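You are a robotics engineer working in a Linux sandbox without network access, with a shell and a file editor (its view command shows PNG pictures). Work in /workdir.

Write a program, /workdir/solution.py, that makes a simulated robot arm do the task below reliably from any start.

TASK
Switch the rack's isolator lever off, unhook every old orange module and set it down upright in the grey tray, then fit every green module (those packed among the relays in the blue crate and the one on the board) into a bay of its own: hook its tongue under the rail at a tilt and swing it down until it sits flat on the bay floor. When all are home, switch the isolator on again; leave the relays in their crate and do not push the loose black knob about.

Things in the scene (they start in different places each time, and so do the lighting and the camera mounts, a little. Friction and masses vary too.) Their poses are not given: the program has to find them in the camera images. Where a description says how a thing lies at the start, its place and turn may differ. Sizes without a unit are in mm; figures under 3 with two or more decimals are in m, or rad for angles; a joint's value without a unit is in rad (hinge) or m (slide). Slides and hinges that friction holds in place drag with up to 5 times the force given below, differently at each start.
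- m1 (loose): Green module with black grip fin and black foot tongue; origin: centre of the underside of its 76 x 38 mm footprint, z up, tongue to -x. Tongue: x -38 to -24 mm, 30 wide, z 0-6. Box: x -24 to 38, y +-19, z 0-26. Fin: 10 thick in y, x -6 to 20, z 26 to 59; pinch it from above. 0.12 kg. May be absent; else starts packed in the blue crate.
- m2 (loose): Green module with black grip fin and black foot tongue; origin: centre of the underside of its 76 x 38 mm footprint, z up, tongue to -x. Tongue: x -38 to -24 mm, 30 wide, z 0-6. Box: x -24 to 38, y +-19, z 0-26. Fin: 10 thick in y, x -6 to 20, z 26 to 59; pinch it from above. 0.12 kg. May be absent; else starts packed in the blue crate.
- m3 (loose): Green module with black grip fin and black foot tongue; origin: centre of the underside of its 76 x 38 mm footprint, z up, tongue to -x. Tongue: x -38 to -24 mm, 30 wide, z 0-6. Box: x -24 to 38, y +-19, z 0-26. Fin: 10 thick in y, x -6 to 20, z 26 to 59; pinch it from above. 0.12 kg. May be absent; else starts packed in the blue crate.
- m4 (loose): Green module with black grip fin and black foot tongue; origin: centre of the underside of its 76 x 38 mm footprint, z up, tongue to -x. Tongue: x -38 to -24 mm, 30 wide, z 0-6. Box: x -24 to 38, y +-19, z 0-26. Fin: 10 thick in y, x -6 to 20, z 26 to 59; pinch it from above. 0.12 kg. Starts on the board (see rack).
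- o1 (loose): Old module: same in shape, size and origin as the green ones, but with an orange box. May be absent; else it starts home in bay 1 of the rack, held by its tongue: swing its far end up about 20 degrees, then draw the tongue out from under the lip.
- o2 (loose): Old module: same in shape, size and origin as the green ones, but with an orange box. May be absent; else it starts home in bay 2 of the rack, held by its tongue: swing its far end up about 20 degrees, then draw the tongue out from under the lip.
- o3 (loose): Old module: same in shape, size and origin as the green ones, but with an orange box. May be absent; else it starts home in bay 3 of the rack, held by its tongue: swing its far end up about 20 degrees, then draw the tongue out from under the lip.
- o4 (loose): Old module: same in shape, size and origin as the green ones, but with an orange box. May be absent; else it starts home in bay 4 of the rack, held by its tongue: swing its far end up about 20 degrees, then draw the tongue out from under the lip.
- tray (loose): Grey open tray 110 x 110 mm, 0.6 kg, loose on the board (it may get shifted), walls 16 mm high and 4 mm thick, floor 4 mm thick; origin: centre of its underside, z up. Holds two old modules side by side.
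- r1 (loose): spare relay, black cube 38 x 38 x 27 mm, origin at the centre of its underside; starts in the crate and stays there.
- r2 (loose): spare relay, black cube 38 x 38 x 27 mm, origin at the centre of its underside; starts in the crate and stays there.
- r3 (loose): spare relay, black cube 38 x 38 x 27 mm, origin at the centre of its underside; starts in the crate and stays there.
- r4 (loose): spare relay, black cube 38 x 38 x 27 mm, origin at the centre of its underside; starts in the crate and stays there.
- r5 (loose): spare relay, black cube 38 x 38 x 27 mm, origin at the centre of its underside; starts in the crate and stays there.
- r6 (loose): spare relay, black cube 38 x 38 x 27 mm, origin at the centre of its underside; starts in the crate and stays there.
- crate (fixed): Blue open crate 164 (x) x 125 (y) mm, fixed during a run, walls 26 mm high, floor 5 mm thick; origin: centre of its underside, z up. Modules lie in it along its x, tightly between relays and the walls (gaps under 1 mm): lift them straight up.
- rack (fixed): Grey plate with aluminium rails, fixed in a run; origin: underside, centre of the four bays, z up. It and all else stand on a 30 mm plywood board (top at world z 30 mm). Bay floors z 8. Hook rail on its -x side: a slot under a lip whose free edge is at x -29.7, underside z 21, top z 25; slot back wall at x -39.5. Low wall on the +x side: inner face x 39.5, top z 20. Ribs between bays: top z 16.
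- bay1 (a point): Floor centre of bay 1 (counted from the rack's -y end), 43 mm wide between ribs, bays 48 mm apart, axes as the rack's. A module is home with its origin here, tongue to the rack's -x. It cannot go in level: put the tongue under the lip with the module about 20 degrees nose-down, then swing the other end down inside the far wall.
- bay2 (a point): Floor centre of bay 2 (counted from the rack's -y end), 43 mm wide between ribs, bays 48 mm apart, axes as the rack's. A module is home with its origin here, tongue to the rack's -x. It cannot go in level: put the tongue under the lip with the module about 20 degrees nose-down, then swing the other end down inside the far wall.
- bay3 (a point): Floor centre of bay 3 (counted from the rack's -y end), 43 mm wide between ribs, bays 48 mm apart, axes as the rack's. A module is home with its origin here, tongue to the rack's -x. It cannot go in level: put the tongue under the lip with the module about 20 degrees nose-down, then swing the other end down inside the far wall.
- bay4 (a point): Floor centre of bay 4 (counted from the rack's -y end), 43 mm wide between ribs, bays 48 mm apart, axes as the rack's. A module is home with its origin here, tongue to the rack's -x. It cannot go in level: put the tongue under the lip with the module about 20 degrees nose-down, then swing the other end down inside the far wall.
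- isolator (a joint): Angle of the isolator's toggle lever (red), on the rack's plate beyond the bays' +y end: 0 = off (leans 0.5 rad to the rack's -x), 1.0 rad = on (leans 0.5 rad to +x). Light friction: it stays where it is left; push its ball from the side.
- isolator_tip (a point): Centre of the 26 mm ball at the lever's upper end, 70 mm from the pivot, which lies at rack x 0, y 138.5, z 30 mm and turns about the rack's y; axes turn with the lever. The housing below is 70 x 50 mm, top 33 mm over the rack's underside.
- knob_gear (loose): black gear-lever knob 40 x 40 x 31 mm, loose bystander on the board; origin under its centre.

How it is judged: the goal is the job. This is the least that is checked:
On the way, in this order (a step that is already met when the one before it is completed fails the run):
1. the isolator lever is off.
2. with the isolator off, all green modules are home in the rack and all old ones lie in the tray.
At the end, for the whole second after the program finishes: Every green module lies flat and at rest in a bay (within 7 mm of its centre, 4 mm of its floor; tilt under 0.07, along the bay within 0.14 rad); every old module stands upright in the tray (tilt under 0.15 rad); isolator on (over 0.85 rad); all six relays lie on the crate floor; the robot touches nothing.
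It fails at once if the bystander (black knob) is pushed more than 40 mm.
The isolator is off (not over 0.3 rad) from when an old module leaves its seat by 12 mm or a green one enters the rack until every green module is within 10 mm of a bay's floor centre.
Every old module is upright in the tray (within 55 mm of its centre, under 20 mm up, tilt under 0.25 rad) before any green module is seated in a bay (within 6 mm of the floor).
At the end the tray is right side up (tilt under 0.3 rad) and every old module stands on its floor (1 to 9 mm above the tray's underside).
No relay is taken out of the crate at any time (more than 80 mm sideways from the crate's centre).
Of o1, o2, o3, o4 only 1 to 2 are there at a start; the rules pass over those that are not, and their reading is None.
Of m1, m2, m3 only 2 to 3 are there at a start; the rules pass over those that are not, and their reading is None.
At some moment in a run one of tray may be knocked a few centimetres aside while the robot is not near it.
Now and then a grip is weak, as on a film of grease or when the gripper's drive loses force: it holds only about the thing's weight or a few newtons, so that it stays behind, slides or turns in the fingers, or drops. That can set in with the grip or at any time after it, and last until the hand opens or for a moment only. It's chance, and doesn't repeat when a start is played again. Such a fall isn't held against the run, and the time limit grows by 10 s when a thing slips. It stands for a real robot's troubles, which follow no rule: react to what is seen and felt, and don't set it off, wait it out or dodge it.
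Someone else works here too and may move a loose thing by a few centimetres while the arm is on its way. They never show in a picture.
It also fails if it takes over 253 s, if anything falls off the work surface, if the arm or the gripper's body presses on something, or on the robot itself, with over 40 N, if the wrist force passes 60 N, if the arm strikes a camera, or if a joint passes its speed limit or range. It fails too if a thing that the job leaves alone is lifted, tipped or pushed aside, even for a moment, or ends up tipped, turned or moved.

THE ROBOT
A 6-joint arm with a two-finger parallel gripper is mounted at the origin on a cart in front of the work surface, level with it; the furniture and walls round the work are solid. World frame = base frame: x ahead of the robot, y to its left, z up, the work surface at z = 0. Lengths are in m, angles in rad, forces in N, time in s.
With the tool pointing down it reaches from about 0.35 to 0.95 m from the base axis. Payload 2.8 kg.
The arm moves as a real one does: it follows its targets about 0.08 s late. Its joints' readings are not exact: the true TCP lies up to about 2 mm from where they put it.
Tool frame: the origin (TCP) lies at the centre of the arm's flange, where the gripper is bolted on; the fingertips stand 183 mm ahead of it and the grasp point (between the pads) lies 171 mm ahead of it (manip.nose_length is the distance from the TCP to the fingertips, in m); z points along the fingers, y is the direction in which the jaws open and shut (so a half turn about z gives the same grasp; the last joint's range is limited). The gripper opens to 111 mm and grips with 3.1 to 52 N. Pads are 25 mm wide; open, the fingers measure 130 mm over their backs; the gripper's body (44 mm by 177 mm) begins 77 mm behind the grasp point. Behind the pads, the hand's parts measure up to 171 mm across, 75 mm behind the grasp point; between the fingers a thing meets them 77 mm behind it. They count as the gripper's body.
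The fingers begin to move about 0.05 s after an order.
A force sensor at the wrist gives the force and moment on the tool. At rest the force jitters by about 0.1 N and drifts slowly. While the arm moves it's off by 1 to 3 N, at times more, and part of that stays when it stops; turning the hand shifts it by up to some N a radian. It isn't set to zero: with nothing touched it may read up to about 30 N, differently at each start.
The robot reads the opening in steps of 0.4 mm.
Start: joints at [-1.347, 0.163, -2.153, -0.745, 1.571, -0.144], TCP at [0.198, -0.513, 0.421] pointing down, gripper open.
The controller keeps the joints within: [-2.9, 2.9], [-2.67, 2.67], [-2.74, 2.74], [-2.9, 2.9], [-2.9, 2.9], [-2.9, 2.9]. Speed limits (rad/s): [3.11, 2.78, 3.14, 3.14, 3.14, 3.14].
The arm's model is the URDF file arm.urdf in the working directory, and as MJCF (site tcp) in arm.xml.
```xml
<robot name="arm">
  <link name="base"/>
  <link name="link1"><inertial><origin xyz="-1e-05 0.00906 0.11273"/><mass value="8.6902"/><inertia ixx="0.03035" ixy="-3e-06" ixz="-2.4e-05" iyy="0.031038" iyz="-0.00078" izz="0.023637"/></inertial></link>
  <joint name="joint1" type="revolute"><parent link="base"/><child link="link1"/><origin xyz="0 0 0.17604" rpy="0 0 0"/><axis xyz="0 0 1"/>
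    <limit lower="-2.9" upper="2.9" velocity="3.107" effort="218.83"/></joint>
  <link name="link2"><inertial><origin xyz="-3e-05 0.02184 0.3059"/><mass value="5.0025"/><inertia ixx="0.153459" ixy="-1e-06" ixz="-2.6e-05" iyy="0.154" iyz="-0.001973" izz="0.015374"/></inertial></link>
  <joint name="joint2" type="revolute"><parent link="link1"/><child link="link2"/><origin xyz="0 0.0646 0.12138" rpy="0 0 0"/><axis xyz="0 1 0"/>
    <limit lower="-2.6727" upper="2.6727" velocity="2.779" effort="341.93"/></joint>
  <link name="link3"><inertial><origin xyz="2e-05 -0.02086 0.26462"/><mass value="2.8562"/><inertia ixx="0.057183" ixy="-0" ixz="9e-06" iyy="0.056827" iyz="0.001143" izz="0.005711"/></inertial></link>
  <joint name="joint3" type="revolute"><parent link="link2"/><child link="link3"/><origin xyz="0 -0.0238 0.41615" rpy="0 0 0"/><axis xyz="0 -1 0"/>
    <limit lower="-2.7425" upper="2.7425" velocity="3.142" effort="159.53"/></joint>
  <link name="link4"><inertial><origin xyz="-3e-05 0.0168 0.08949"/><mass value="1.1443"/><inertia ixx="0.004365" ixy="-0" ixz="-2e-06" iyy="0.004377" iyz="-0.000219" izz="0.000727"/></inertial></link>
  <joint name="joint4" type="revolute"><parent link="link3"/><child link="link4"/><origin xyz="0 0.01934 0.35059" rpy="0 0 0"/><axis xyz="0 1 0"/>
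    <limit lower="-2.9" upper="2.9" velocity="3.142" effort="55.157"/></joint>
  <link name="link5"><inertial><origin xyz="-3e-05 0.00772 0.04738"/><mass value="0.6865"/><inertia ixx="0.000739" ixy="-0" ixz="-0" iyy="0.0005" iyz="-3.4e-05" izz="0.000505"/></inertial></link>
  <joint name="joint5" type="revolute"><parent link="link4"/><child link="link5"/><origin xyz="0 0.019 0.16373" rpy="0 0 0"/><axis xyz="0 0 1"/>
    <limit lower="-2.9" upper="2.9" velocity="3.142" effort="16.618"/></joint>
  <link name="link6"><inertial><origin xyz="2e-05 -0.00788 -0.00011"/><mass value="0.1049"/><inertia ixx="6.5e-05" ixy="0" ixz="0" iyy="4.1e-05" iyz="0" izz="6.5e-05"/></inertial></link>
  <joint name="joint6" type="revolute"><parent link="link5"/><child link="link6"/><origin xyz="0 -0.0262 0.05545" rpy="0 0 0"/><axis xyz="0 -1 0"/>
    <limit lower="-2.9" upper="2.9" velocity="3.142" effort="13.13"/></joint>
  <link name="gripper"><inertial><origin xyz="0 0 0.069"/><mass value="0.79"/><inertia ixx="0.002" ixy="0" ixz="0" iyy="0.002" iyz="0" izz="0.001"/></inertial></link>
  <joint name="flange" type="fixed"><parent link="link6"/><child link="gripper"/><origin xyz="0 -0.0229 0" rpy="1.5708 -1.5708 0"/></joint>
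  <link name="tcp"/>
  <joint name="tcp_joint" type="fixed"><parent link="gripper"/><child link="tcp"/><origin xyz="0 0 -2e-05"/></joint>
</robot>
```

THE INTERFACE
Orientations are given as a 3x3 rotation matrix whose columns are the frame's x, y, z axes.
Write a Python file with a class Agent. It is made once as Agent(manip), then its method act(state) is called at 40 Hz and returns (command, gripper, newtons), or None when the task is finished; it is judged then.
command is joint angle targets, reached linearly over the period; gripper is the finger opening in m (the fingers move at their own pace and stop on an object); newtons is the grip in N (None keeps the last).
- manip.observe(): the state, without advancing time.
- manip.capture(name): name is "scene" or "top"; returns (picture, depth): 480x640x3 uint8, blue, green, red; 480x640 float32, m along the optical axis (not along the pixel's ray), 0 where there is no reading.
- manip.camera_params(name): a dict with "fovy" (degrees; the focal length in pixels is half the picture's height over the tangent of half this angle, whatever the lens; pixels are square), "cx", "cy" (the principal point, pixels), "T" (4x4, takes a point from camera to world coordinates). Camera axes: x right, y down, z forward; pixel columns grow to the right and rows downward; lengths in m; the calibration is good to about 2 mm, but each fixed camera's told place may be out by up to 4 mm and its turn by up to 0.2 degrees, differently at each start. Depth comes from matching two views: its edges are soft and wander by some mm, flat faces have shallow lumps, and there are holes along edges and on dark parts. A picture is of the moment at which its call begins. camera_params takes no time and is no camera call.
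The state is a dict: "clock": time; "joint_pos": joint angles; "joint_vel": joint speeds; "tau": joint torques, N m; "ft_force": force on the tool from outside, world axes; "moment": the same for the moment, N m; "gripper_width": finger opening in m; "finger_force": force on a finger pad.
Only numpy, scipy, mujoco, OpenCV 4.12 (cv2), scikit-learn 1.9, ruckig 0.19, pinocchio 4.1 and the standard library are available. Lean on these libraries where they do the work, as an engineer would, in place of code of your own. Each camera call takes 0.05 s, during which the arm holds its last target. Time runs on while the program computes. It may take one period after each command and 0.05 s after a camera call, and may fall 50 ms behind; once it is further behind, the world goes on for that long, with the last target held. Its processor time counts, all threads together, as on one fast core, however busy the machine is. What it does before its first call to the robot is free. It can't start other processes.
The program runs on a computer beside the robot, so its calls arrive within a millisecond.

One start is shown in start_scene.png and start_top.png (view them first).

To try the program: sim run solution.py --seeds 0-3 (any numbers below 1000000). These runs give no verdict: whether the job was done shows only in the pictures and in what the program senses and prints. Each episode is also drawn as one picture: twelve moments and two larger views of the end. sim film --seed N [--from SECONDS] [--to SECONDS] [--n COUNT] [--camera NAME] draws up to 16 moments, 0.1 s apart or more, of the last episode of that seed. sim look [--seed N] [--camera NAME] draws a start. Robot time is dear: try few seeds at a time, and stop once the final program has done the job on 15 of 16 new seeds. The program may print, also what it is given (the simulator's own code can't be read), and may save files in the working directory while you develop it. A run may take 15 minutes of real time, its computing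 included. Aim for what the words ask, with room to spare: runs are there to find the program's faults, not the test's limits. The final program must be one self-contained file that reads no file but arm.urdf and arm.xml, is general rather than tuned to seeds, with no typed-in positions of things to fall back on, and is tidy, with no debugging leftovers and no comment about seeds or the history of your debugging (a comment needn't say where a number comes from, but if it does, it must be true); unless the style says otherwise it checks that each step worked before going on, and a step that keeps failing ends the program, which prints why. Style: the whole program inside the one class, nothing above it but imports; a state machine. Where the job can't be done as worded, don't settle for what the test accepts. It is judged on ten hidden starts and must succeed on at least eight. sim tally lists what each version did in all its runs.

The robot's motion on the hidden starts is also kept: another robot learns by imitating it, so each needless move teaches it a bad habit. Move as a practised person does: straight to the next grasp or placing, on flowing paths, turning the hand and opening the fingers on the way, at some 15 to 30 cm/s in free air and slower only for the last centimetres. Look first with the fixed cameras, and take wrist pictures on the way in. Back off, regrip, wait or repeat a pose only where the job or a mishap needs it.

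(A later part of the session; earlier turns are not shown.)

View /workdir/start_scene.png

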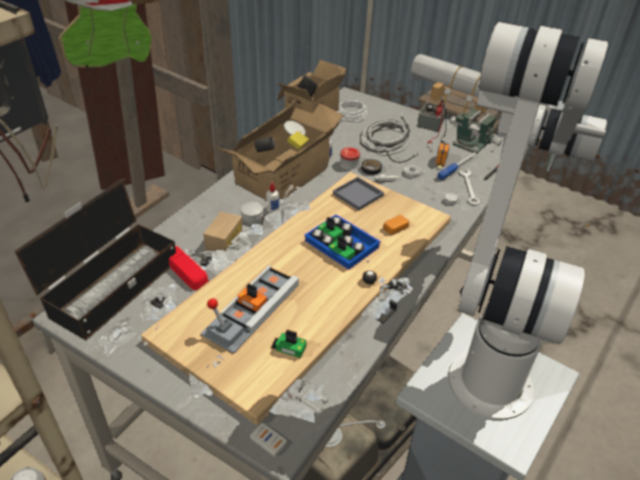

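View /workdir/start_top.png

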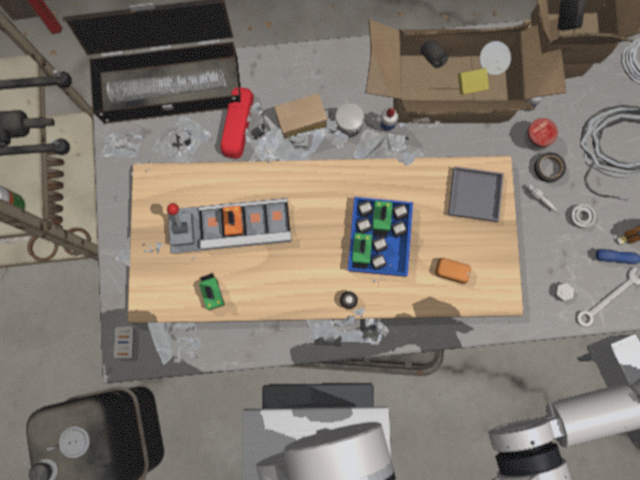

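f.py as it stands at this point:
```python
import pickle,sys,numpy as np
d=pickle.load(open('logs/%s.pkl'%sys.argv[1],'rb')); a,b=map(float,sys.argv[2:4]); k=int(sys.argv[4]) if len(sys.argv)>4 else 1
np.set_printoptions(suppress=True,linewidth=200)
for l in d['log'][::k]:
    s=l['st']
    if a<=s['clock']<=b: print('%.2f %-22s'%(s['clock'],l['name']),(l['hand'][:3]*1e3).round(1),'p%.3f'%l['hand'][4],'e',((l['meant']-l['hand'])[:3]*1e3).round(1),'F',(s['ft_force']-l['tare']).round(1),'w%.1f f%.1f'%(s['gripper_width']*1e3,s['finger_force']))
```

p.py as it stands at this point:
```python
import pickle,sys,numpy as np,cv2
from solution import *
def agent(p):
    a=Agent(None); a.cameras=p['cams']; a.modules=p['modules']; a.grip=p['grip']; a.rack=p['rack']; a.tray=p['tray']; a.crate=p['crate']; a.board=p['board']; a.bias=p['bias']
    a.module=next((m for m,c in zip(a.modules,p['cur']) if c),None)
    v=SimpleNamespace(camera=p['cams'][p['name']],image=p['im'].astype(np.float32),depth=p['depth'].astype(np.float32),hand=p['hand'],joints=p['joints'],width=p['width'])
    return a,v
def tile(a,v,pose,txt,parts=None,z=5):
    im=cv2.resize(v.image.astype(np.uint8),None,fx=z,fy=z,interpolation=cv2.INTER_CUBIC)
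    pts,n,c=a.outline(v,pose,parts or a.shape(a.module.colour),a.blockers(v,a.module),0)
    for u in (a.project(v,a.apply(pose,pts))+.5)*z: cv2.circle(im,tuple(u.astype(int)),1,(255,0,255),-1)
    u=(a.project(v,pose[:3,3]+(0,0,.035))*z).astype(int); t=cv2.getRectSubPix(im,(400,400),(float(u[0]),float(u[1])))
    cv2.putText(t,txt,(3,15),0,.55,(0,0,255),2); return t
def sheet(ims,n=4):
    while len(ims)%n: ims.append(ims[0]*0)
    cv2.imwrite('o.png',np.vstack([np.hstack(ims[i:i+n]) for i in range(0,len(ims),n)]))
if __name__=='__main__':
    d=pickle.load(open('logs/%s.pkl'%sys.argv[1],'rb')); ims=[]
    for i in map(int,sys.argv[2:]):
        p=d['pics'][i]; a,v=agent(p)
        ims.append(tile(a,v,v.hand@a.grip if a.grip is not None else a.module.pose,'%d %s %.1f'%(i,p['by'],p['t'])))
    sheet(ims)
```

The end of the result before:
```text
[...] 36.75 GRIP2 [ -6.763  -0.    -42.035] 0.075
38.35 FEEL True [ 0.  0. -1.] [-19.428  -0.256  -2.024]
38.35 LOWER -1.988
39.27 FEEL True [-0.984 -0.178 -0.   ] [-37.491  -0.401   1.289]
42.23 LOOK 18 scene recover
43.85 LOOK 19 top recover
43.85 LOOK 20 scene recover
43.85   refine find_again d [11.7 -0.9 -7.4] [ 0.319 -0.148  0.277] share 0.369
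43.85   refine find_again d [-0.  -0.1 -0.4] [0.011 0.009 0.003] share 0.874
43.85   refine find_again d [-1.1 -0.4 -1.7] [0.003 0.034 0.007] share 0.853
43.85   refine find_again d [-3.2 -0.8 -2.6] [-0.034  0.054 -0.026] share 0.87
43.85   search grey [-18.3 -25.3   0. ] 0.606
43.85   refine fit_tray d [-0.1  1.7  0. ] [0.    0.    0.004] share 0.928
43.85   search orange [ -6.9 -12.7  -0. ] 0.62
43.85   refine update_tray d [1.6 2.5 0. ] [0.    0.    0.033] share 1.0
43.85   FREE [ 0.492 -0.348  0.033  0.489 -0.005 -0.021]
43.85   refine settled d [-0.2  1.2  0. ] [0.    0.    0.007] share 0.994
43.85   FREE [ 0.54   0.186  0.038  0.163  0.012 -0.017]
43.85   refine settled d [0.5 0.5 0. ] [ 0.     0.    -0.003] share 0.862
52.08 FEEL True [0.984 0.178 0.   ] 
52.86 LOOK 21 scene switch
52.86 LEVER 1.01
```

View /workdir/pics/film_18_0.png

```bash
cd /workdir; python f.py 269854 19.5 23.5 3;echo;  python f.py 272104 8.3 11 3; echo; python f.py 272104 26.7 31 4; echo;  python f.py 272104 35 41.3 3; python p.py 272104 4 5 9 12 13 14 15 16 17 18 19 20; cp o.png o2.png; python p.py 269854 5 6 8 9 13 17 21 22
```

View /workdir/o2.png

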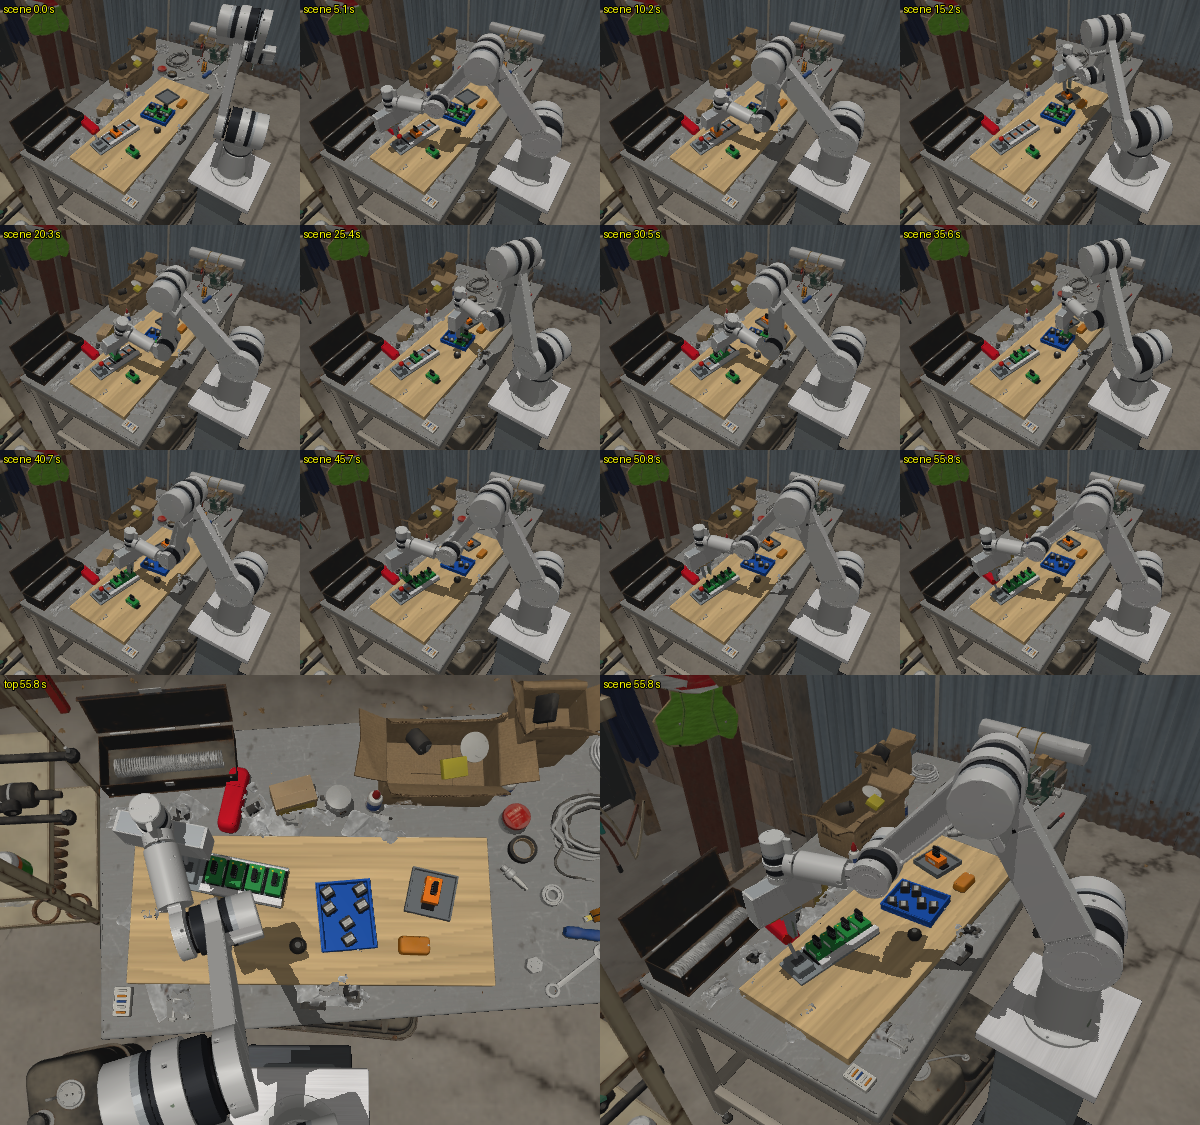

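```text
19.50 hook/lower/lower       [603.2 156.6 115.1] p-0.311 e [-0.8 -0.1 -1.9] F [-0.   0.5  0.9] w9.7 f45.0
19.57 hook/lower/lower       [601.3 157.  113. ] p-0.336 e [-0.6 -0.2 -1.4] F [0.3 0.3 1.2] w9.7 f45.0
19.65 hook/lower/lower       [600.4 157.1 109.7] p-0.345 e [-0.4 -0.2  0.1] F [0.7 1.6 1.7] w9.7 f45.0
19.73 hook/lower/lower       [600.  156.9 106.2] p-0.347 e [-0.2 -0.   1.1] F [-0.3  0.6  0.9] w9.7 f45.0
19.80 hook/lower/lower       [599.5 156.8 103.1] p-0.348 e [0.2 0.1 1. ] F [-0.1  0.8  0.7] w9.7 f45.0
19.88 hook/lower/lower/feel/feel [599.9 156.6 101. ] p-0.350 e [-0.2  0.3 -0. ] F [-0.4 -0.1  0.4] w9.7 f45.0
19.95 hook/lower/lower/feel/feel [600.4 156.7  99.4] p-0.351 e [-0.7  0.2 -0.7] F [ 0.  -0.1  1.2] w9.7 f45.0
20.02 hook/lower/lower/feel/feel [600.3 156.7  97.7] p-0.351 e [-0.6  0.2 -0.3] F [0.3 0.3 1. ] w9.7 f45.0
20.10 hook/lower/lower/feel/feel [600.  156.6  96. ] p-0.349 e [-0.3  0.3  0.3] F [0.3 0.1 0.7] w9.7 f45.0
20.18 hook/lower/lower/feel/feel [600.  156.7  95.1] p-0.349 e [-0.3  0.3  0.3] F [0.5 0.2 1.2] w9.7 f45.0
20.25 hook/lower/lower/feel/feel [600.1 156.7  94.4] p-0.350 e [-0.4  0.3  0.1] F [0.1 0.3 0.8] w9.7 f45.0
20.32 hook/lower/lower/feel/feel [600.1 156.7  93.6] p-0.350 e [-0.4  0.3  0. ] F [0.5 0.3 0.8] w9.7 f45.0
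20.40 hook/lower/lower/feel/feel [600.1 156.7  92.7] p-0.350 e [-0.4  0.3  0. ] F [0.1 0.1 1.1] w9.7 f45.0
20.48 seat                   [600.3 156.7  92.2] p-0.351 e [-0.6  0.2 -0.3] F [-0.3  0.   8.6] w9.7 f45.0
20.55 seat                   [600.3 156.7  92.4] p-0.351 e [-0.7  0.2  0.4] F [2.  0.2 4.3] w9.7 f45.0
20.62 seat                   [599.2 157.1  92.7] p-0.350 e [-0.1 -0.1  0.3] F [0.8 0.2 0.7] w9.7 f45.0
20.70 seat                   [597.  157.7  93.1] p-0.348 e [ 0.5 -0.3  0. ] F [ 0.8  0.6 -0. ] w9.7 f45.0
20.77 seat                   [594.4 158.1  93.6] p-0.349 e [ 0.4 -0.2 -0.4] F [-0.1  0.   1.1] w9.7 f45.0
20.85 seat                   [591.4 158.7  93.8] p-0.350 e [ 0.3 -0.2 -0.5] F [ 0.3 -0.1  1.4] w9.7 f45.0
20.93 seat/feel/feel         [588.7 159.2  93.7] p-0.350 e [ 0.4 -0.2 -0.3] F [-0.5  0.1 -0. ] w9.7 f45.0
21.00 seat/feel/feel         [586.8 159.7  93.5] p-0.349 e [ 0.5 -0.3 -0.1] F [-0.1  0.2  1.1] w9.7 f45.0
21.07 seat/feel/feel         [585.6 160.   93.3] p-0.349 e [ 0.6 -0.4  0.1] F [0.6 0.2 0.8] w9.7 f45.0
21.15 seat/feel/feel         [584.7 160.2  93.2] p-0.349 e [ 0.6 -0.4  0.3] F [0.5 0.5 1. ] w9.7 f45.0
21.23 seat/feel/feel         [583.8 160.3  93.1] p-0.348 e [ 0.6 -0.3  0.3] F [0.8 0.2 1.1] w9.7 f45.0
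21.30 seat/feel/feel         [582.9 160.3  93.1] p-0.349 e [ 0.6 -0.2  0.3] F [0.1 1.  0.6] w9.7 f45.0
21.38 seat/feel/feel         [582.2 160.6  93.6] p-0.349 e [ 0.4 -0.2 -0.1] F [ 2.4 -0.1  0.8] w9.7 f45.0
21.45 seat                   [582.  160.6  93.8] p-0.350 e [ 0.2 -0.2 -0.3] F [ 3.9  0.2 -0.5] w9.7 f45.0
21.52 seat                   [582.3 160.6  93.7] p-0.349 e [ 0.4 -0.3 -0.3] F [0.7 0.7 0.8] w9.7 f45.0
21.60 seat                   [583.  160.8  93.6] p-0.344 e [-0.  -0.6 -0.3] F [0.5 0.6 0.7] w9.7 f45.0
21.68 seat                   [583.9 160.4  93.5] p-0.336 e [-0.4 -0.2 -0.5] F [0.  0.5 0.7] w9.7 f45.0
21.75 seat                   [584.4 160.   92.9] p-0.322 e [-0.3  0.  -0.1] F [0.4 1.4 0.8] w9.7 f45.0
21.82 seat                   [584.8 159.9  92.1] p-0.307 e [ 0.1 -0.   0.2] F [0.8 0.4 0.8] w9.7 f45.0
21.90 seat                   [585.5 159.8  91.6] p-0.292 e [ 0.1 -0.1  0.2] F [0.  0.3 1.2] w9.7 f45.0
21.98 seat                   [586.4 159.7  91.4] p-0.276 e [ 0.  -0.1 -0.1] F [-0.3  0.4  1.2] w9.7 f45.0
22.05 seat                   [587.2 159.5  91.1] p-0.261 e [-0.  -0.1 -0.2] F [-0.1  0.4  1.3] w9.7 f45.0
22.12 seat                   [588.  159.4  90.6] p-0.246 e [-0.  -0.1 -0.3] F [ 0.2 -0.   1.1] w9.7 f45.0
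22.20 seat                   [588.7 159.2  90.1] p-0.230 e [-0.  -0.1 -0.3] F [0.  0.6 0.6] w9.7 f45.0
22.27 seat                   [589.4 159.1  89.5] p-0.214 e [ 0.  -0.1 -0.2] F [-0.2  0.4  1.1] w9.7 f45.0
22.35 seat                   [590.1 158.9  89. ] p-0.199 e [ 0.  -0.1 -0.2] F [-0.   1.   0.9] w9.7 f45.0
22.43 seat                   [590.8 158.8  88.4] p-0.183 e [ 0.  -0.1 -0.2] F [0.3 0.7 1.2] w9.7 f45.0
22.50 seat                   [591.5 158.7  87.9] p-0.167 e [ 0.  -0.1 -0.2] F [-0.   0.4  1.3] w9.7 f45.0
22.57 seat                   [592.2 158.5  87.3] p-0.152 e [ 0.  -0.1 -0.2] F [-0.3  0.5  1.5] w9.7 f45.0
22.65 seat                   [592.9 158.4  86.7] p-0.136 e [ 0.  -0.1 -0.3] F [-0.4  0.2  1.3] w9.7 f45.0
22.73 seat                   [593.6 158.2  86.1] p-0.120 e [ 0.1 -0.1 -0.3] F [-0.2  0.1  1.3] w9.7 f45.0
22.80 seat                   [594.3 158.1  85.5] p-0.105 e [ 0.1 -0.1 -0.3] F [0.1 0.8 1. ] w9.7 f45.0
22.88 seat                   [594.9 157.9  84.9] p-0.089 e [ 0.1 -0.1 -0.3] F [0.3 1.2 1.1] w9.7 f45.0
22.95 seat                   [595.6 157.8  84.3] p-0.074 e [ 0.1 -0.1 -0.3] F [-0.4  0.6  1.3] w9.7 f45.0
23.02 seat                   [596.2 157.7  83.6] p-0.058 e [ 0.1 -0.1 -0.3] F [-0.5  0.4  1.1] w9.7 f45.0
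23.10 seat                   [596.9 157.5  82.9] p-0.042 e [ 0.1 -0.1 -0.3] F [-0.3  0.7  1.4] w9.7 f45.0
23.18 seat                   [597.5 157.4  82.3] p-0.027 e [ 0.1 -0.1 -0.3] F [-0.7  0.8  0.8] w9.7 f45.0
23.25 seat                   [598.  157.4  81.7] p-0.013 e [ 0.1 -0.1 -0.3] F [0.  0.3 2. ] w9.7 f45.0
23.32 seat/release           [598.5 157.3  81.3] p-0.004 e [-0.  -0.1 -0.2] F [-0.   0.6  1.7] w9.7 f45.0
23.40 seat/release           [598.7 157.2  81.1] p-0.001 e [-0.1 -0.1 -0.1] F [0.3 0.2 2.7] w12.6 f0.0
23.48 check                  [598.7 157.3  81.1] p-0.001 e [-0.  -0.1 -0.2] F [-0.1 -0.2 -0. ] w20.2 f0.0

8.32 grasp/reach_in         [556.4 141.   95.2] p0.000 e [ 0.4 -0.2  0.4] F [0.1 0.9 0.6] w36.1 f0.0
8.40 grasp/reach_in         [556.5 141.1  89.2] p-0.000 e [ 0.2 -0.3  0.2] F [1.1 0.5 0.8] w36.1 f0.0
8.47 grasp/close            [556.8 141.1  85. ] p-0.001 e [-0.1 -0.3 -0.1] F [ 0.   0.1 -0.7] w36.1 f0.0
8.55 grasp/close            [556.8 141.1  82.3] p-0.001 e [-0.1 -0.3  0.1] F [-0.4  0.3 -0. ] w33.2 f0.0
8.62 grasp/close            [556.5 141.1  81. ] p0.000 e [ 0.1 -0.3  0.4] F [-0.3  0.1 -0.8] w25.6 f0.0
8.70 grasp/close            [556.6 141.1  81. ] p0.000 e [ 0.1 -0.3  0. ] F [ 0.1 -0.5  0.3] w16.6 f0.1
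8.78 grasp/close            [556.7 140.   81. ] p0.001 e [-0.   0.8  0. ] F [ 3.1 -9.1 -3.1] w10.1 f44.3
8.85 grasp/close            [556.9 139.5  81. ] p0.000 e [-0.1  0.8 -0. ] F [-0.1 -2.3 -1.1] w9.7 f44.3
8.93 extract                [556.2 143.7  81. ] p0.000 e [-0.1  0.4 -0. ] F [-0.4 -2.5 -1.1] w9.7 f44.3
9.05 extract                [556.2 143.7  81. ] p0.000 e [-0.   0.2 -0. ] F [-0.4 -2.4 -1.8] w9.7 f44.3
9.12 extract                [556.2 143.7  81.2] p-0.002 e [-0.1  0.1 -0.1] F [ 0.6 -2.4 -0.2] w9.7 f44.3
9.20 extract                [555.6 143.5  80.9] p-0.006 e [0.3 0.2 0.4] F [ 0.9 -1.5 -0.6] w9.7 f44.3
9.28 extract                [555.2 143.2  81.2] p-0.016 e [0.5 0.4 0.7] F [-0.2 -0.4 -1.6] w9.7 f44.6
9.35 extract                [554.8 143.2  82. ] p-0.030 e [0.4 0.2 0.5] F [-0.4 -0.8 -1.2] w9.7 f44.6
9.43 extract                [554.4 143.1  83.1] p-0.046 e [0.3 0.1 0.3] F [-0.3 -0.1 -1.5] w9.7 f44.6
9.50 extract                [553.9 142.9  83.9] p-0.062 e [ 0.3 -0.   0.3] F [-0.2 -0.  -1.5] w9.7 f44.6
9.57 extract                [553.3 142.7  84.5] p-0.077 e [ 0.3 -0.   0.3] F [-0.1  0.7 -0.6] w9.7 f44.6
9.65 extract                [552.8 142.5  85.2] p-0.093 e [ 0.4 -0.   0.4] F [ 0.  -0.4 -1.1] w9.7 f44.6
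9.72 extract                [552.3 142.2  86. ] p-0.108 e [0.4 0.  0.4] F [ 0.  -0.3 -1.2] w9.7 f44.6
9.80 extract                [551.7 142.   86.7] p-0.124 e [0.4 0.  0.4] F [-0.6 -0.5 -0.4] w9.7 f44.6
9.88 extract                [551.2 141.7  87.4] p-0.139 e [0.4 0.  0.4] F [-0.3 -0.1 -1. ] w9.7 f44.6
9.95 extract                [550.6 141.5  88.2] p-0.155 e [0.4 0.  0.4] F [-0.4 -0.1 -1.6] w9.7 f44.6
10.03 extract                [550.  141.3  88.9] p-0.171 e [0.4 0.  0.3] F [-0.2 -0.1 -1.2] w9.7 f44.6
10.10 extract                [549.4 141.   89.5] p-0.186 e [0.4 0.  0.3] F [ 0.2 -0.  -1.2] w9.7 f44.6
10.18 extract                [548.8 140.8  90.2] p-0.202 e [0.4 0.  0.3] F [ 0.   0.2 -0.7] w9.7 f44.6
10.25 extract                [548.3 140.5  90.9] p-0.218 e [ 0.4 -0.   0.3] F [-0.2 -0.1 -0.9] w9.7 f44.6
10.32 extract                [547.6 140.3  91.5] p-0.233 e [0.4 0.  0.3] F [ 0.1 -0.5 -0.7] w9.7 f44.6
10.40 extract                [547.  140.   92.2] p-0.249 e [0.4 0.  0.3] F [-0.1 -0.  -1.2] w9.7 f44.6
10.47 extract                [546.4 139.8  92.8] p-0.264 e [0.4 0.  0.3] F [ 0.2 -0.  -1.1] w9.7 f44.6
10.55 extract                [545.8 139.5  93.4] p-0.280 e [0.4 0.  0.3] F [-0.4 -0.4 -1.5] w9.7 f44.6
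10.62 extract                [545.1 139.2  94. ] p-0.296 e [0.4 0.  0.3] F [ 0.4 -0.4 -1.9] w9.7 f44.6
10.70 extract                [544.4 139.   94.6] p-0.311 e [0.4 0.  0.3] F [-0.5 -0.2 -0.8] w9.7 f44.6
10.78 extract                [543.8 138.7  95.2] p-0.326 e [0.4 0.  0.2] F [-0.9  0.2 -1. ] w9.7 f44.6
10.85 extract                [543.5 138.6  95.9] p-0.339 e [ 0.3 -0.  -0. ] F [-1.2  0.4 -0.8] w9.7 f44.6
10.93 extract                [543.8 138.6  95.9] p-0.345 e [ 0.2 -0.1  0.2] F [-0.3 -0.2 -0.1] w9.7 f44.6
11.00 extract                [545.4 138.8  96.2] p-0.348 e [0.2 0.  0. ] F [-0.9 -0.8 -1.3] w9.7 f44.6

26.70 grasp/close            [ 476.1 -134.6   78. ] p0.000 e [-0.  -0.3  0.1] F [ 0.4 -0.   1.1] w16.6 f0.0
26.80 grasp/close            [ 476.1 -134.6   78. ] p0.000 e [-0.  -0.3  0. ] F [ 0.3 -0.4  1.2] w9.7 f45.0
26.95 hook/travel            [ 476.1 -134.6   78. ] p0.000 e [-0.  -0.3  0. ] F [ 0.7 -0.   0.1] w9.7 f45.0
27.05 hook/travel            [ 476.4 -134.7   80.4] p-0.001 e [-0.3 -0.2 -0.7] F [ 0.2  0.5 -0.7] w9.7 f45.0
27.15 hook/travel            [ 476.  -134.5   87.5] p-0.000 e [ 0.1 -0.4 -0.5] F [ 0.1 -0.4 -1.6] w9.7 f45.0
27.25 hook/travel            [ 475.9 -134.5  100.8] p0.001 e [ 0.2 -0.4  0.5] F [ 0.2  0.1 -0.8] w9.7 f45.0
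27.35 hook/travel            [ 475.6 -134.3  118.3] p0.003 e [ 0.7 -0.6  1.7] F [-0.2  0.  -0.7] w9.7 f45.0
27.45 hook/travel            [ 475.9 -133.7  136.4] p0.003 e [ 0.7 -0.4  1.6] F [ 0.4  0.2 -1.6] w9.7 f45.0
27.55 hook/travel            [ 478.2 -129.3  149.8] p-0.000 e [0.6 0.3 0.6] F [ 0.6 -1.7 -0.1] w9.7 f45.0
27.65 hook/travel            [ 484.5 -117.6  156.1] p-0.008 e [-0.5  0.3 -0.4] F [ 0.9 -1.5 -0.9] w9.7 f45.0
27.75 hook/travel            [492.2 -98.8 156.7] p-0.012 e [0.3 0.1 0.3] F [-0.9  0.1 -0.9] w9.7 f45.0
27.85 hook/travel            [503.  -75.6 157.6] p-0.023 e [ 0.2  0.7 -0.5] F [-0.1  0.  -0.2] w9.7 f45.0
27.95 hook/travel            [514.3 -50.2 157.5] p-0.032 e [ 0.2  0.6 -0.3] F [ 0.1 -1.3 -0.7] w9.7 f25.3
28.05 hook/travel            [525.7 -24.5 157.2] p-0.042 e [ 0.2  0.3 -0. ] F [ 0.3  0.6 -0.8] w10.1 f11.7
28.15 hook/travel            [537.    1.1 157.1] p-0.051 e [0.3 0.3 0.1] F [ 0.7  1.6 -0.7] w9.7 f45.0
28.25 hook/travel            [548.5  26.6 157.1] p-0.061 e [0.3 0.3 0. ] F [ 0.3 -0.5 -0.6] w9.7 f45.0
28.35 hook/travel            [559.5  51.2 157.1] p-0.070 e [0.3 0.5 0. ] F [ 1.5 -0.  -1.3] w9.7 f45.0
28.45 hook/lower/lower       [569.1  71.9 157.5] p-0.079 e [ 0.   0.6 -0.3] F [ 1.   0.3 -0.9] w9.7 f45.0
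28.60 hook/lower/lower       [575.1  87.6 155.9] p-0.081 e [0.7 0.3 1.1] F [ 0.5 -0.5 -0.4] w9.7 f45.0
28.70 hook/lower/lower       [577.9  93.2 154.5] p-0.097 e [0.1 0.7 0.6] F [ 0.6  1.  -0.6] w9.7 f45.0
28.80 hook/lower/lower       [577.7  94.7 147.9] p-0.135 e [-0.5  0.7  0.6] F [0.9 1.4 0.3] w9.7 f45.0
28.90 hook/lower/lower       [575.2  95.9 138.1] p-0.198 e [-0.5 -0.8 -0.4] F [ 0.3  0.1 -0. ] w9.7 f45.0
29.00 hook/lower/lower       [572.6  95.5 128.3] p-0.270 e [-0.9 -0.8 -2.2] F [0.8 0.3 0.1] w9.7 f45.0
29.10 hook/lower/lower       [570.1  94.8 120.2] p-0.324 e [-1.  -0.6 -2.9] F [-0.1 -0.4 -1.4] w9.7 f45.0
29.20 hook/lower/lower       [568.2  94.5 112.9] p-0.344 e [-0.5 -0.5 -0.6] F [-1.1 -0.3 -1.1] w9.7 f45.0
29.30 hook/lower/lower       [567.1  94.3 106.4] p-0.345 e [ 0.2 -0.4  2.1] F [-0.7 -0.3 -1.1] w9.7 f45.0
29.40 hook/lower/lower       [566.9  94.3 103. ] p-0.347 e [ 0.4 -0.4  1.1] F [-0.4  0.1 -0.9] w9.7 f45.0
29.50 hook/lower/lower/feel/feel [567.8  94.4 101.2] p-0.351 e [-0.5 -0.5 -0.7] F [ 0.   0.1 -0.5] w9.7 f45.0
29.60 hook/lower/lower/feel/feel [567.8  94.5  98.9] p-0.351 e [-0.5 -0.6 -0.5] F [ 0.6 -0.3 -0.4] w9.7 f45.0
29.70 seat                   [568.   94.5  98.2] p-0.352 e [-0.7 -0.6 -0.3] F [-1.4 -0.4  3.7] w9.7 f45.0
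29.80 seat                   [567.4  93.7  98.5] p-0.351 e [-0.4  0.1  0.3] F [-0.2 -0.7 -1.5] w9.7 f45.0
29.90 seat                   [564.7  92.9  98.9] p-0.348 e [0.3 0.6 0. ] F [ 0.5 -0.4 -0.7] w9.7 f45.0
30.00 seat                   [561.   92.6  98.9] p-0.349 e [0.5 0.3 0.2] F [ 0.6 -0.1 -0.7] w9.7 f45.0
30.10 seat/feel/feel         [556.9  91.9  98.9] p-0.348 e [0.5 0.3 0.4] F [-0.4  0.  -0.7] w9.7 f45.0
30.20 seat/feel/feel         [554.4  91.5  99.2] p-0.349 e [0.5 0.2 0.1] F [-0.1 -0.  -0.9] w9.7 f45.0
30.30 seat/feel/feel         [553.   91.5  99.3] p-0.349 e [ 0.5 -0.   0. ] F [ 0.2  0.3 -0.5] w9.7 f45.0
30.40 seat/feel/feel         [551.9  90.9  99.3] p-0.349 e [0.4 0.3 0. ] F [ 0.5  0.3 -0.6] w9.7 f45.0
30.50 seat/feel/feel         [550.5  90.9  99. ] p-0.348 e [0.5 0.1 0.3] F [ 0.5  0.  -0.4] w9.7 f45.0
30.60 seat/feel/feel         [549.4  90.9  99.2] p-0.349 e [ 0.5 -0.1  0.1] F [ 0.5 -0.1 -0.5] w9.7 f45.0
30.70 seat/feel/feel         [548.3  90.6  99.3] p-0.349 e [ 0.4 -0.   0.1] F [ 0.  -0.1 -0.6] w9.7 f45.0
30.80 seat/feel/feel         [547.   90.   98.9] p-0.348 e [0.5 0.4 0.4] F [ 0.7 -0.5 -0.4] w9.7 f45.0
30.90 seat                   [546.9  90.   99.4] p-0.349 e [ 0.4  0.4 -0. ] F [ 1.2 -0.5 -0.4] w9.7 f45.0
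31.00 seat                   [547.7  89.9  99.2] p-0.346 e [-0.   0.4  0. ] F [ 0.2 -0.8 -0.5] w9.7 f45.0

35.02 grasp/close            [404.8 163.3  78.3] p-0.001 e [-0.6  0.2 -0.5] F [-0.3 -0.3 -0.4] w36.1 f0.0
35.10 grasp/close            [404.9 163.3  75.3] p-0.001 e [-0.7  0.2 -0.4] F [0.5 0.8 0.4] w35.0 f0.0
35.17 grasp/close            [404.6 163.3  73.5] p-0.000 e [-0.4  0.2  0.1] F [0.3 0.4 0.2] w28.5 f0.0
35.25 grasp/close            [404.4 163.2  73. ] p0.000 e [-0.2  0.3  0.1] F [-0.3  0.6 -0.2] w19.9 f0.0
35.33 grasp/close            [404.4 163.2  73. ] p0.000 e [-0.2  0.3  0. ] F [0.8 0.1 0.7] w10.5 f0.5
35.40 hook/travel            [404.4 163.2  73. ] p0.000 e [-0.2  0.2 -0. ] F [ 0.   0.9 -1.1] w9.7 f45.0
35.52 hook/travel            [404.4 163.2  73. ] p0.000 e [-0.2  0.2  0. ] F [ 0.   0.7 -1.4] w9.7 f45.0
35.60 hook/travel            [405.  163.3  74.8] p-0.001 e [-0.8  0.1 -0.8] F [ 0.1  0.3 -1. ] w9.7 f45.0
35.67 hook/travel            [404.9 163.3  78.4] p-0.001 e [-0.7  0.1 -1. ] F [ 0.4  0.6 -1.7] w9.7 f45.0
35.75 hook/travel            [404.6 163.3  85.5] p-0.001 e [-0.4  0.2 -0.6] F [ 1.   0.2 -1.6] w9.7 f45.0
35.83 hook/travel            [403.7 163.1  95.7] p0.001 e [0.6 0.4 0.7] F [ 0.6  1.5 -2.1] w9.7 f45.0
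35.90 hook/travel            [403.3 163.  108.8] p0.002 e [1.1 0.5 1.8] F [-0.3  1.5 -0.4] w9.7 f45.0
35.98 hook/travel            [403.3 163.  123.4] p0.002 e [1.2 0.5 2.2] F [-0.4  0.8 -0.1] w9.7 f45.0
36.05 hook/travel            [404.2 163.2 137. ] p0.002 e [1.1 0.5 1.9] F [-0.2  0.9 -1.2] w9.7 f45.0
36.12 hook/travel            [407.5 164.2 147.5] p-0.001 e [1.1 0.  1.3] F [-0.5 -0.2 -0.3] w9.7 f45.0
36.20 hook/travel            [414.4 165.9 153.7] p-0.005 e [ 1.1 -0.5  0.7] F [-1.4  0.8 -0.8] w9.7 f45.0
36.27 hook/travel            [425.5 167.8 156.5] p-0.011 e [ 1.1 -0.5  0.3] F [-0.8  0.6 -1.5] w9.7 f45.0
36.35 hook/travel            [441.1 170.5 158.4] p-0.021 e [ 0.7 -0.5 -1. ] F [ 0.6 -0.8 -0.9] w9.7 f45.0
36.42 hook/travel            [459.4 173.6 159. ] p-0.031 e [ 0.6 -0.5 -1.4] F [ 2.1 -1.1 -1.2] w9.7 f45.0
36.50 hook/travel            [478.7 176.9 158.5] p-0.041 e [ 0.7 -0.5 -0.9] F [ 0.9  1.1 -0.6] w9.7 f45.0
36.58 hook/travel            [498.2 180.3 157.9] p-0.050 e [ 0.9 -0.6 -0.2] F [-0.2  0.6 -0.3] w9.7 f45.0
36.65 hook/travel            [517.4 183.6 157.6] p-0.060 e [ 1.  -0.5  0.1] F [ 0.3  0.9 -0.3] w9.7 f45.0
36.73 hook/travel            [534.8 186.1 157.7] p-0.070 e [ 0.7 -0.1 -0. ] F [ 1.9  0.8 -1. ] w9.7 f45.0
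36.85 hook/lower/lower       [552.3 189.1 156.8] p-0.078 e [-0.1 -0.2  0.8] F [ 0.8  0.6 -2.3] w9.7 f45.0
36.92 hook/lower/lower       [557.5 189.9 156.2] p-0.081 e [1.8 0.2 0.9] F [ 0.8  0.4 -1. ] w9.7 f45.0
37.00 hook/lower/lower       [561.8 190.7 154.2] p-0.094 e [1.6 0.1 0.6] F [ 2.  -0.   0.4] w9.7 f45.0
37.08 hook/lower/lower       [563.6 190.8 148.9] p-0.120 e [ 0.1 -0.   0.1] F [ 1.7 -0.1 -0.4] w9.7 f45.0
37.15 hook/lower/lower       [561.9 190.4 140.5] p-0.156 e [-0.3  0.1 -0.3] F [ 1.8  0.3 -1.2] w9.7 f45.0
37.23 hook/lower/lower       [559.1 189.8 131.6] p-0.198 e [-0.5  0.1 -1.4] F [ 0.7  0.1 -0.7] w9.7 f45.0
37.30 hook/lower/lower       [556.4 189.2 123.9] p-0.237 e [-0.8  0.2 -2.7] F [ 0.2 -0.3 -0.9] w9.7 f45.0
37.38 hook/lower/lower       [554.3 188.8 117.9] p-0.263 e [-0.8  0.2 -3. ] F [-0.5  1.3 -0.2] w9.7 f45.0
37.45 hook/lower/lower       [552.8 188.6 112.4] p-0.272 e [-0.4  0.2 -1.1] F [-0.6 -0.6  0.3] w9.7 f45.0
37.52 hook/lower/lower       [552.3 188.5 107.4] p-0.272 e [-0.3  0.3  1. ] F [ 0.2 -0.3 -0.5] w9.7 f45.0
37.60 hook/lower/lower       [551.8 188.4 103.7] p-0.272 e [0.1 0.3 1.5] F [ 0.1 -0.   0.1] w9.7 f45.0
37.67 hook/lower/lower       [552.1 188.4 101.7] p-0.274 e [-0.1  0.3  0.4] F [ 0.1 -0.2 -0. ] w9.7 f45.0
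37.75 hook/lower/lower/feel/feel [552.7 188.5 100.2] p-0.277 e [-0.8  0.2 -0.8] F [ 0.2 -0.5 -0.3] w9.7 f45.0
37.83 hook/lower/lower/feel/feel [552.6 188.5  98.4] p-0.276 e [-0.7  0.2 -0.6] F [-0.2 -0.3  0.5] w9.7 f45.0
37.90 hook/lower/lower/feel/feel [552.1 188.4  96.4] p-0.275 e [-0.2  0.3  0.3] F [-0.1 -0.2  0.1] w9.7 f45.0
37.98 hook/lower/lower/feel/feel [551.9 188.4  95.2] p-0.274 e [0.  0.3 0.6] F [-0.3 -0.  -0.1] w9.7 f45.0
38.05 hook/lower/lower/feel/feel [552.3 188.5  94.7] p-0.275 e [-0.4  0.2  0.2] F [ 0.1 -0.2  0.2] w9.7 f45.0
38.12 hook/lower/lower/feel/feel [552.3 188.5  93.9] p-0.275 e [-0.4  0.2  0.1] F [-0.3 -0.4  0.3] w9.7 f45.0
38.20 hook/lower/lower/feel/feel [552.1 188.4  92.9] p-0.275 e [-0.2  0.3  0.2] F [ 0.5 -0.3 -0.2] w9.7 f45.0
38.27 hook/lower/lower/feel/feel [552.1 188.4  91.9] p-0.275 e [-0.1  0.3  0.2] F [ 0.9 -0.6  0.1] w9.7 f45.0
38.35 seat                   [552.5 188.5  91.3] p-0.276 e [-0.6  0.2 -0. ] F [-0.3 -1.1  3.9] w9.7 f45.0
38.42 seat                   [552.6 188.5  91.4] p-0.276 e [-0.7  0.2  0.2] F [ 1.3 -0.5  3.5] w9.7 f45.0
38.50 seat                   [552.  188.4  91.4] p-0.275 e [-0.4  0.3  0.6] F [ 0.5 -0.6  0.1] w9.7 f45.0
38.58 seat                   [550.2 188.1  92. ] p-0.274 e [0.2 0.4 0.1] F [ 0.7 -0.   0.1] w9.7 f45.0
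38.65 seat                   [547.8 187.6  92.6] p-0.274 e [ 0.2  0.4 -0.3] F [0.7 0.2 0.1] w9.7 f45.0
38.73 seat                   [544.9 187.1  92.9] p-0.275 e [ 0.1  0.4 -0.6] F [-0.4 -0.5  0.5] w9.7 f45.0
38.80 seat/feel/feel         [541.9 186.5  92.7] p-0.275 e [ 0.2  0.4 -0.3] F [ 0.4 -0.6  0.7] w9.7 f45.0
38.88 seat/feel/feel         [539.7 186.1  92.5] p-0.274 e [ 0.2  0.4 -0.1] F [-0.1 -0.9 -0.2] w9.7 f45.0
38.95 seat/feel/feel         [538.4 185.9  92.4] p-0.274 e [0.3 0.5 0.1] F [-0.2 -0.3 -0. ] w9.7 f45.0
39.02 seat/feel/feel         [537.5 185.7  92.4] p-0.274 e [0.3 0.5 0.1] F [-0.2 -0.2  0.2] w9.7 f45.0
39.10 seat/feel/feel         [536.6 185.5  92.4] p-0.274 e [0.2 0.5 0.1] F [0.  0.1 0.5] w9.7 f45.0
39.17 seat/feel/feel         [535.7 185.3  92.4] p-0.274 e [0.3 0.5 0.1] F [ 0.1 -0.1  0.4] w9.7 f45.0
39.25 seat/feel/feel         [534.9 185.2  92.5] p-0.274 e [0.2 0.5 0. ] F [ 2.9  0.4 -0.5] w9.7 f45.0
39.33 seat                   [534.8 185.2  92.8] p-0.276 e [-0.   0.4 -0.3] F [ 1.4  0.2 -1.2] w9.7 f45.0
39.40 seat                   [535.1 185.2  92.6] p-0.274 e [ 0.2  0.5 -0.1] F [-0.6 -0.2 -0.1] w9.7 f45.0
39.48 seat                   [535.9 185.4  92.5] p-0.270 e [-0.3  0.4 -0.2] F [-0.3  0.  -0.2] w9.7 f45.0
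39.55 seat                   [536.7 185.5  92.5] p-0.262 e [-0.6  0.3 -0.4] F [-0.1 -0.3  0.6] w9.7 f45.0
39.62 seat                   [537.1 185.6  91.7] p-0.248 e [-0.3  0.4 -0.1] F [ 0.2 -0.6  0.3] w9.7 f45.0
39.70 seat                   [537.5 185.7  90.7] p-0.232 e [0.1 0.4 0.4] F [-0.3 -0.1 -0.1] w9.7 f45.0
39.77 seat                   [538.3 185.8  90.2] p-0.217 e [0.  0.4 0.3] F [-0.2 -0.1  0.5] w9.7 f45.0
39.85 seat                   [539.1 186.   90. ] p-0.202 e [-0.1  0.4 -0. ] F [-0.7 -0.5 -0. ] w9.7 f45.0
39.92 seat                   [539.9 186.1  89.6] p-0.186 e [-0.1  0.4 -0.2] F [ 0.2 -1.   0.2] w9.7 f45.0
40.00 seat                   [540.6 186.3  89. ] p-0.171 e [-0.1  0.4 -0.2] F [-0.2 -0.6 -0.7] w9.7 f45.0
40.08 seat                   [541.3 186.4  88.4] p-0.155 e [-0.1  0.4 -0.2] F [-0.5 -0.8 -0.3] w9.7 f45.0
40.15 seat                   [542.  186.5  87.7] p-0.139 e [-0.1  0.4 -0.1] F [-0.3  0.2 -0.1] w9.7 f45.0
40.23 seat                   [542.7 186.7  87.1] p-0.124 e [-0.   0.4 -0.1] F [-0.1  0.4 -0.3] w9.7 f45.0
40.30 seat                   [543.4 186.8  86.5] p-0.108 e [-0.   0.4 -0.1] F [ 0.3 -0.4 -0.1] w9.7 f45.0
40.38 seat                   [544.  187.1  85.9] p-0.093 e [ 0.   0.2 -0.1] F [ 0.1 -0.3  0.4] w9.7 f45.0
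40.45 seat                   [544.7 187.2  85.2] p-0.077 e [ 0.   0.2 -0.2] F [-0.  -0.5 -0.1] w9.7 f45.0
40.52 seat                   [545.3 187.3  84.5] p-0.061 e [ 0.   0.2 -0.1] F [ 0.2 -0.3 -0.7] w9.7 f45.0
40.60 seat                   [546.  187.4  83.8] p-0.046 e [ 0.1  0.2 -0.1] F [ 0.4 -0.3 -0.4] w9.7 f45.0
40.67 seat                   [546.6 187.6  83.2] p-0.030 e [ 0.1  0.2 -0.1] F [-0.2 -0.8 -0.4] w9.7 f45.0
40.75 seat                   [547.2 187.7  82.5] p-0.014 e [ 0.1  0.2 -0.1] F [ 0.1 -0.4 -0.4] w9.7 f45.0
40.83 seat                   [547.8 187.8  81.8] p0.001 e [ 0.1  0.2 -0.1] F [ 0.6 -0.   0.3] w9.7 f45.0
40.90 seat                   [548.7 188.1  81.3] p0.016 e [-0.2 -0.  -0.5] F [-1.4 -0.5  8.9] w9.7 f45.0
40.98 seat                   [550.3 188.4  81.6] p0.028 e [-1.2 -0.2 -1.5] F [-1.9 -1.  13.6] w9.7 f45.0
41.05 recover/release        [550.4 188.4  82.1] p0.042 e [-0.8 -0.2 -1.1] F [3.8 0.7 7.2] w9.7 f45.0
41.12 recover/release        [547.3 187.9  81.1] p0.056 e [2.3 0.3 1.9] F [ 0.3 -0.4  0.5] w14.8 f0.0
41.20 recover                [549.1 188.2  82.4] p0.053 e [ 0.5 -0.1  1.1] F [ 0.5 -0.4 -0.5] w23.1 f0.0
41.27 recover                [550.3 188.4  84.6] p0.049 e [-0.7 -0.3 -0.8] F [0.7 0.  0.4] w30.0 f0.0
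```

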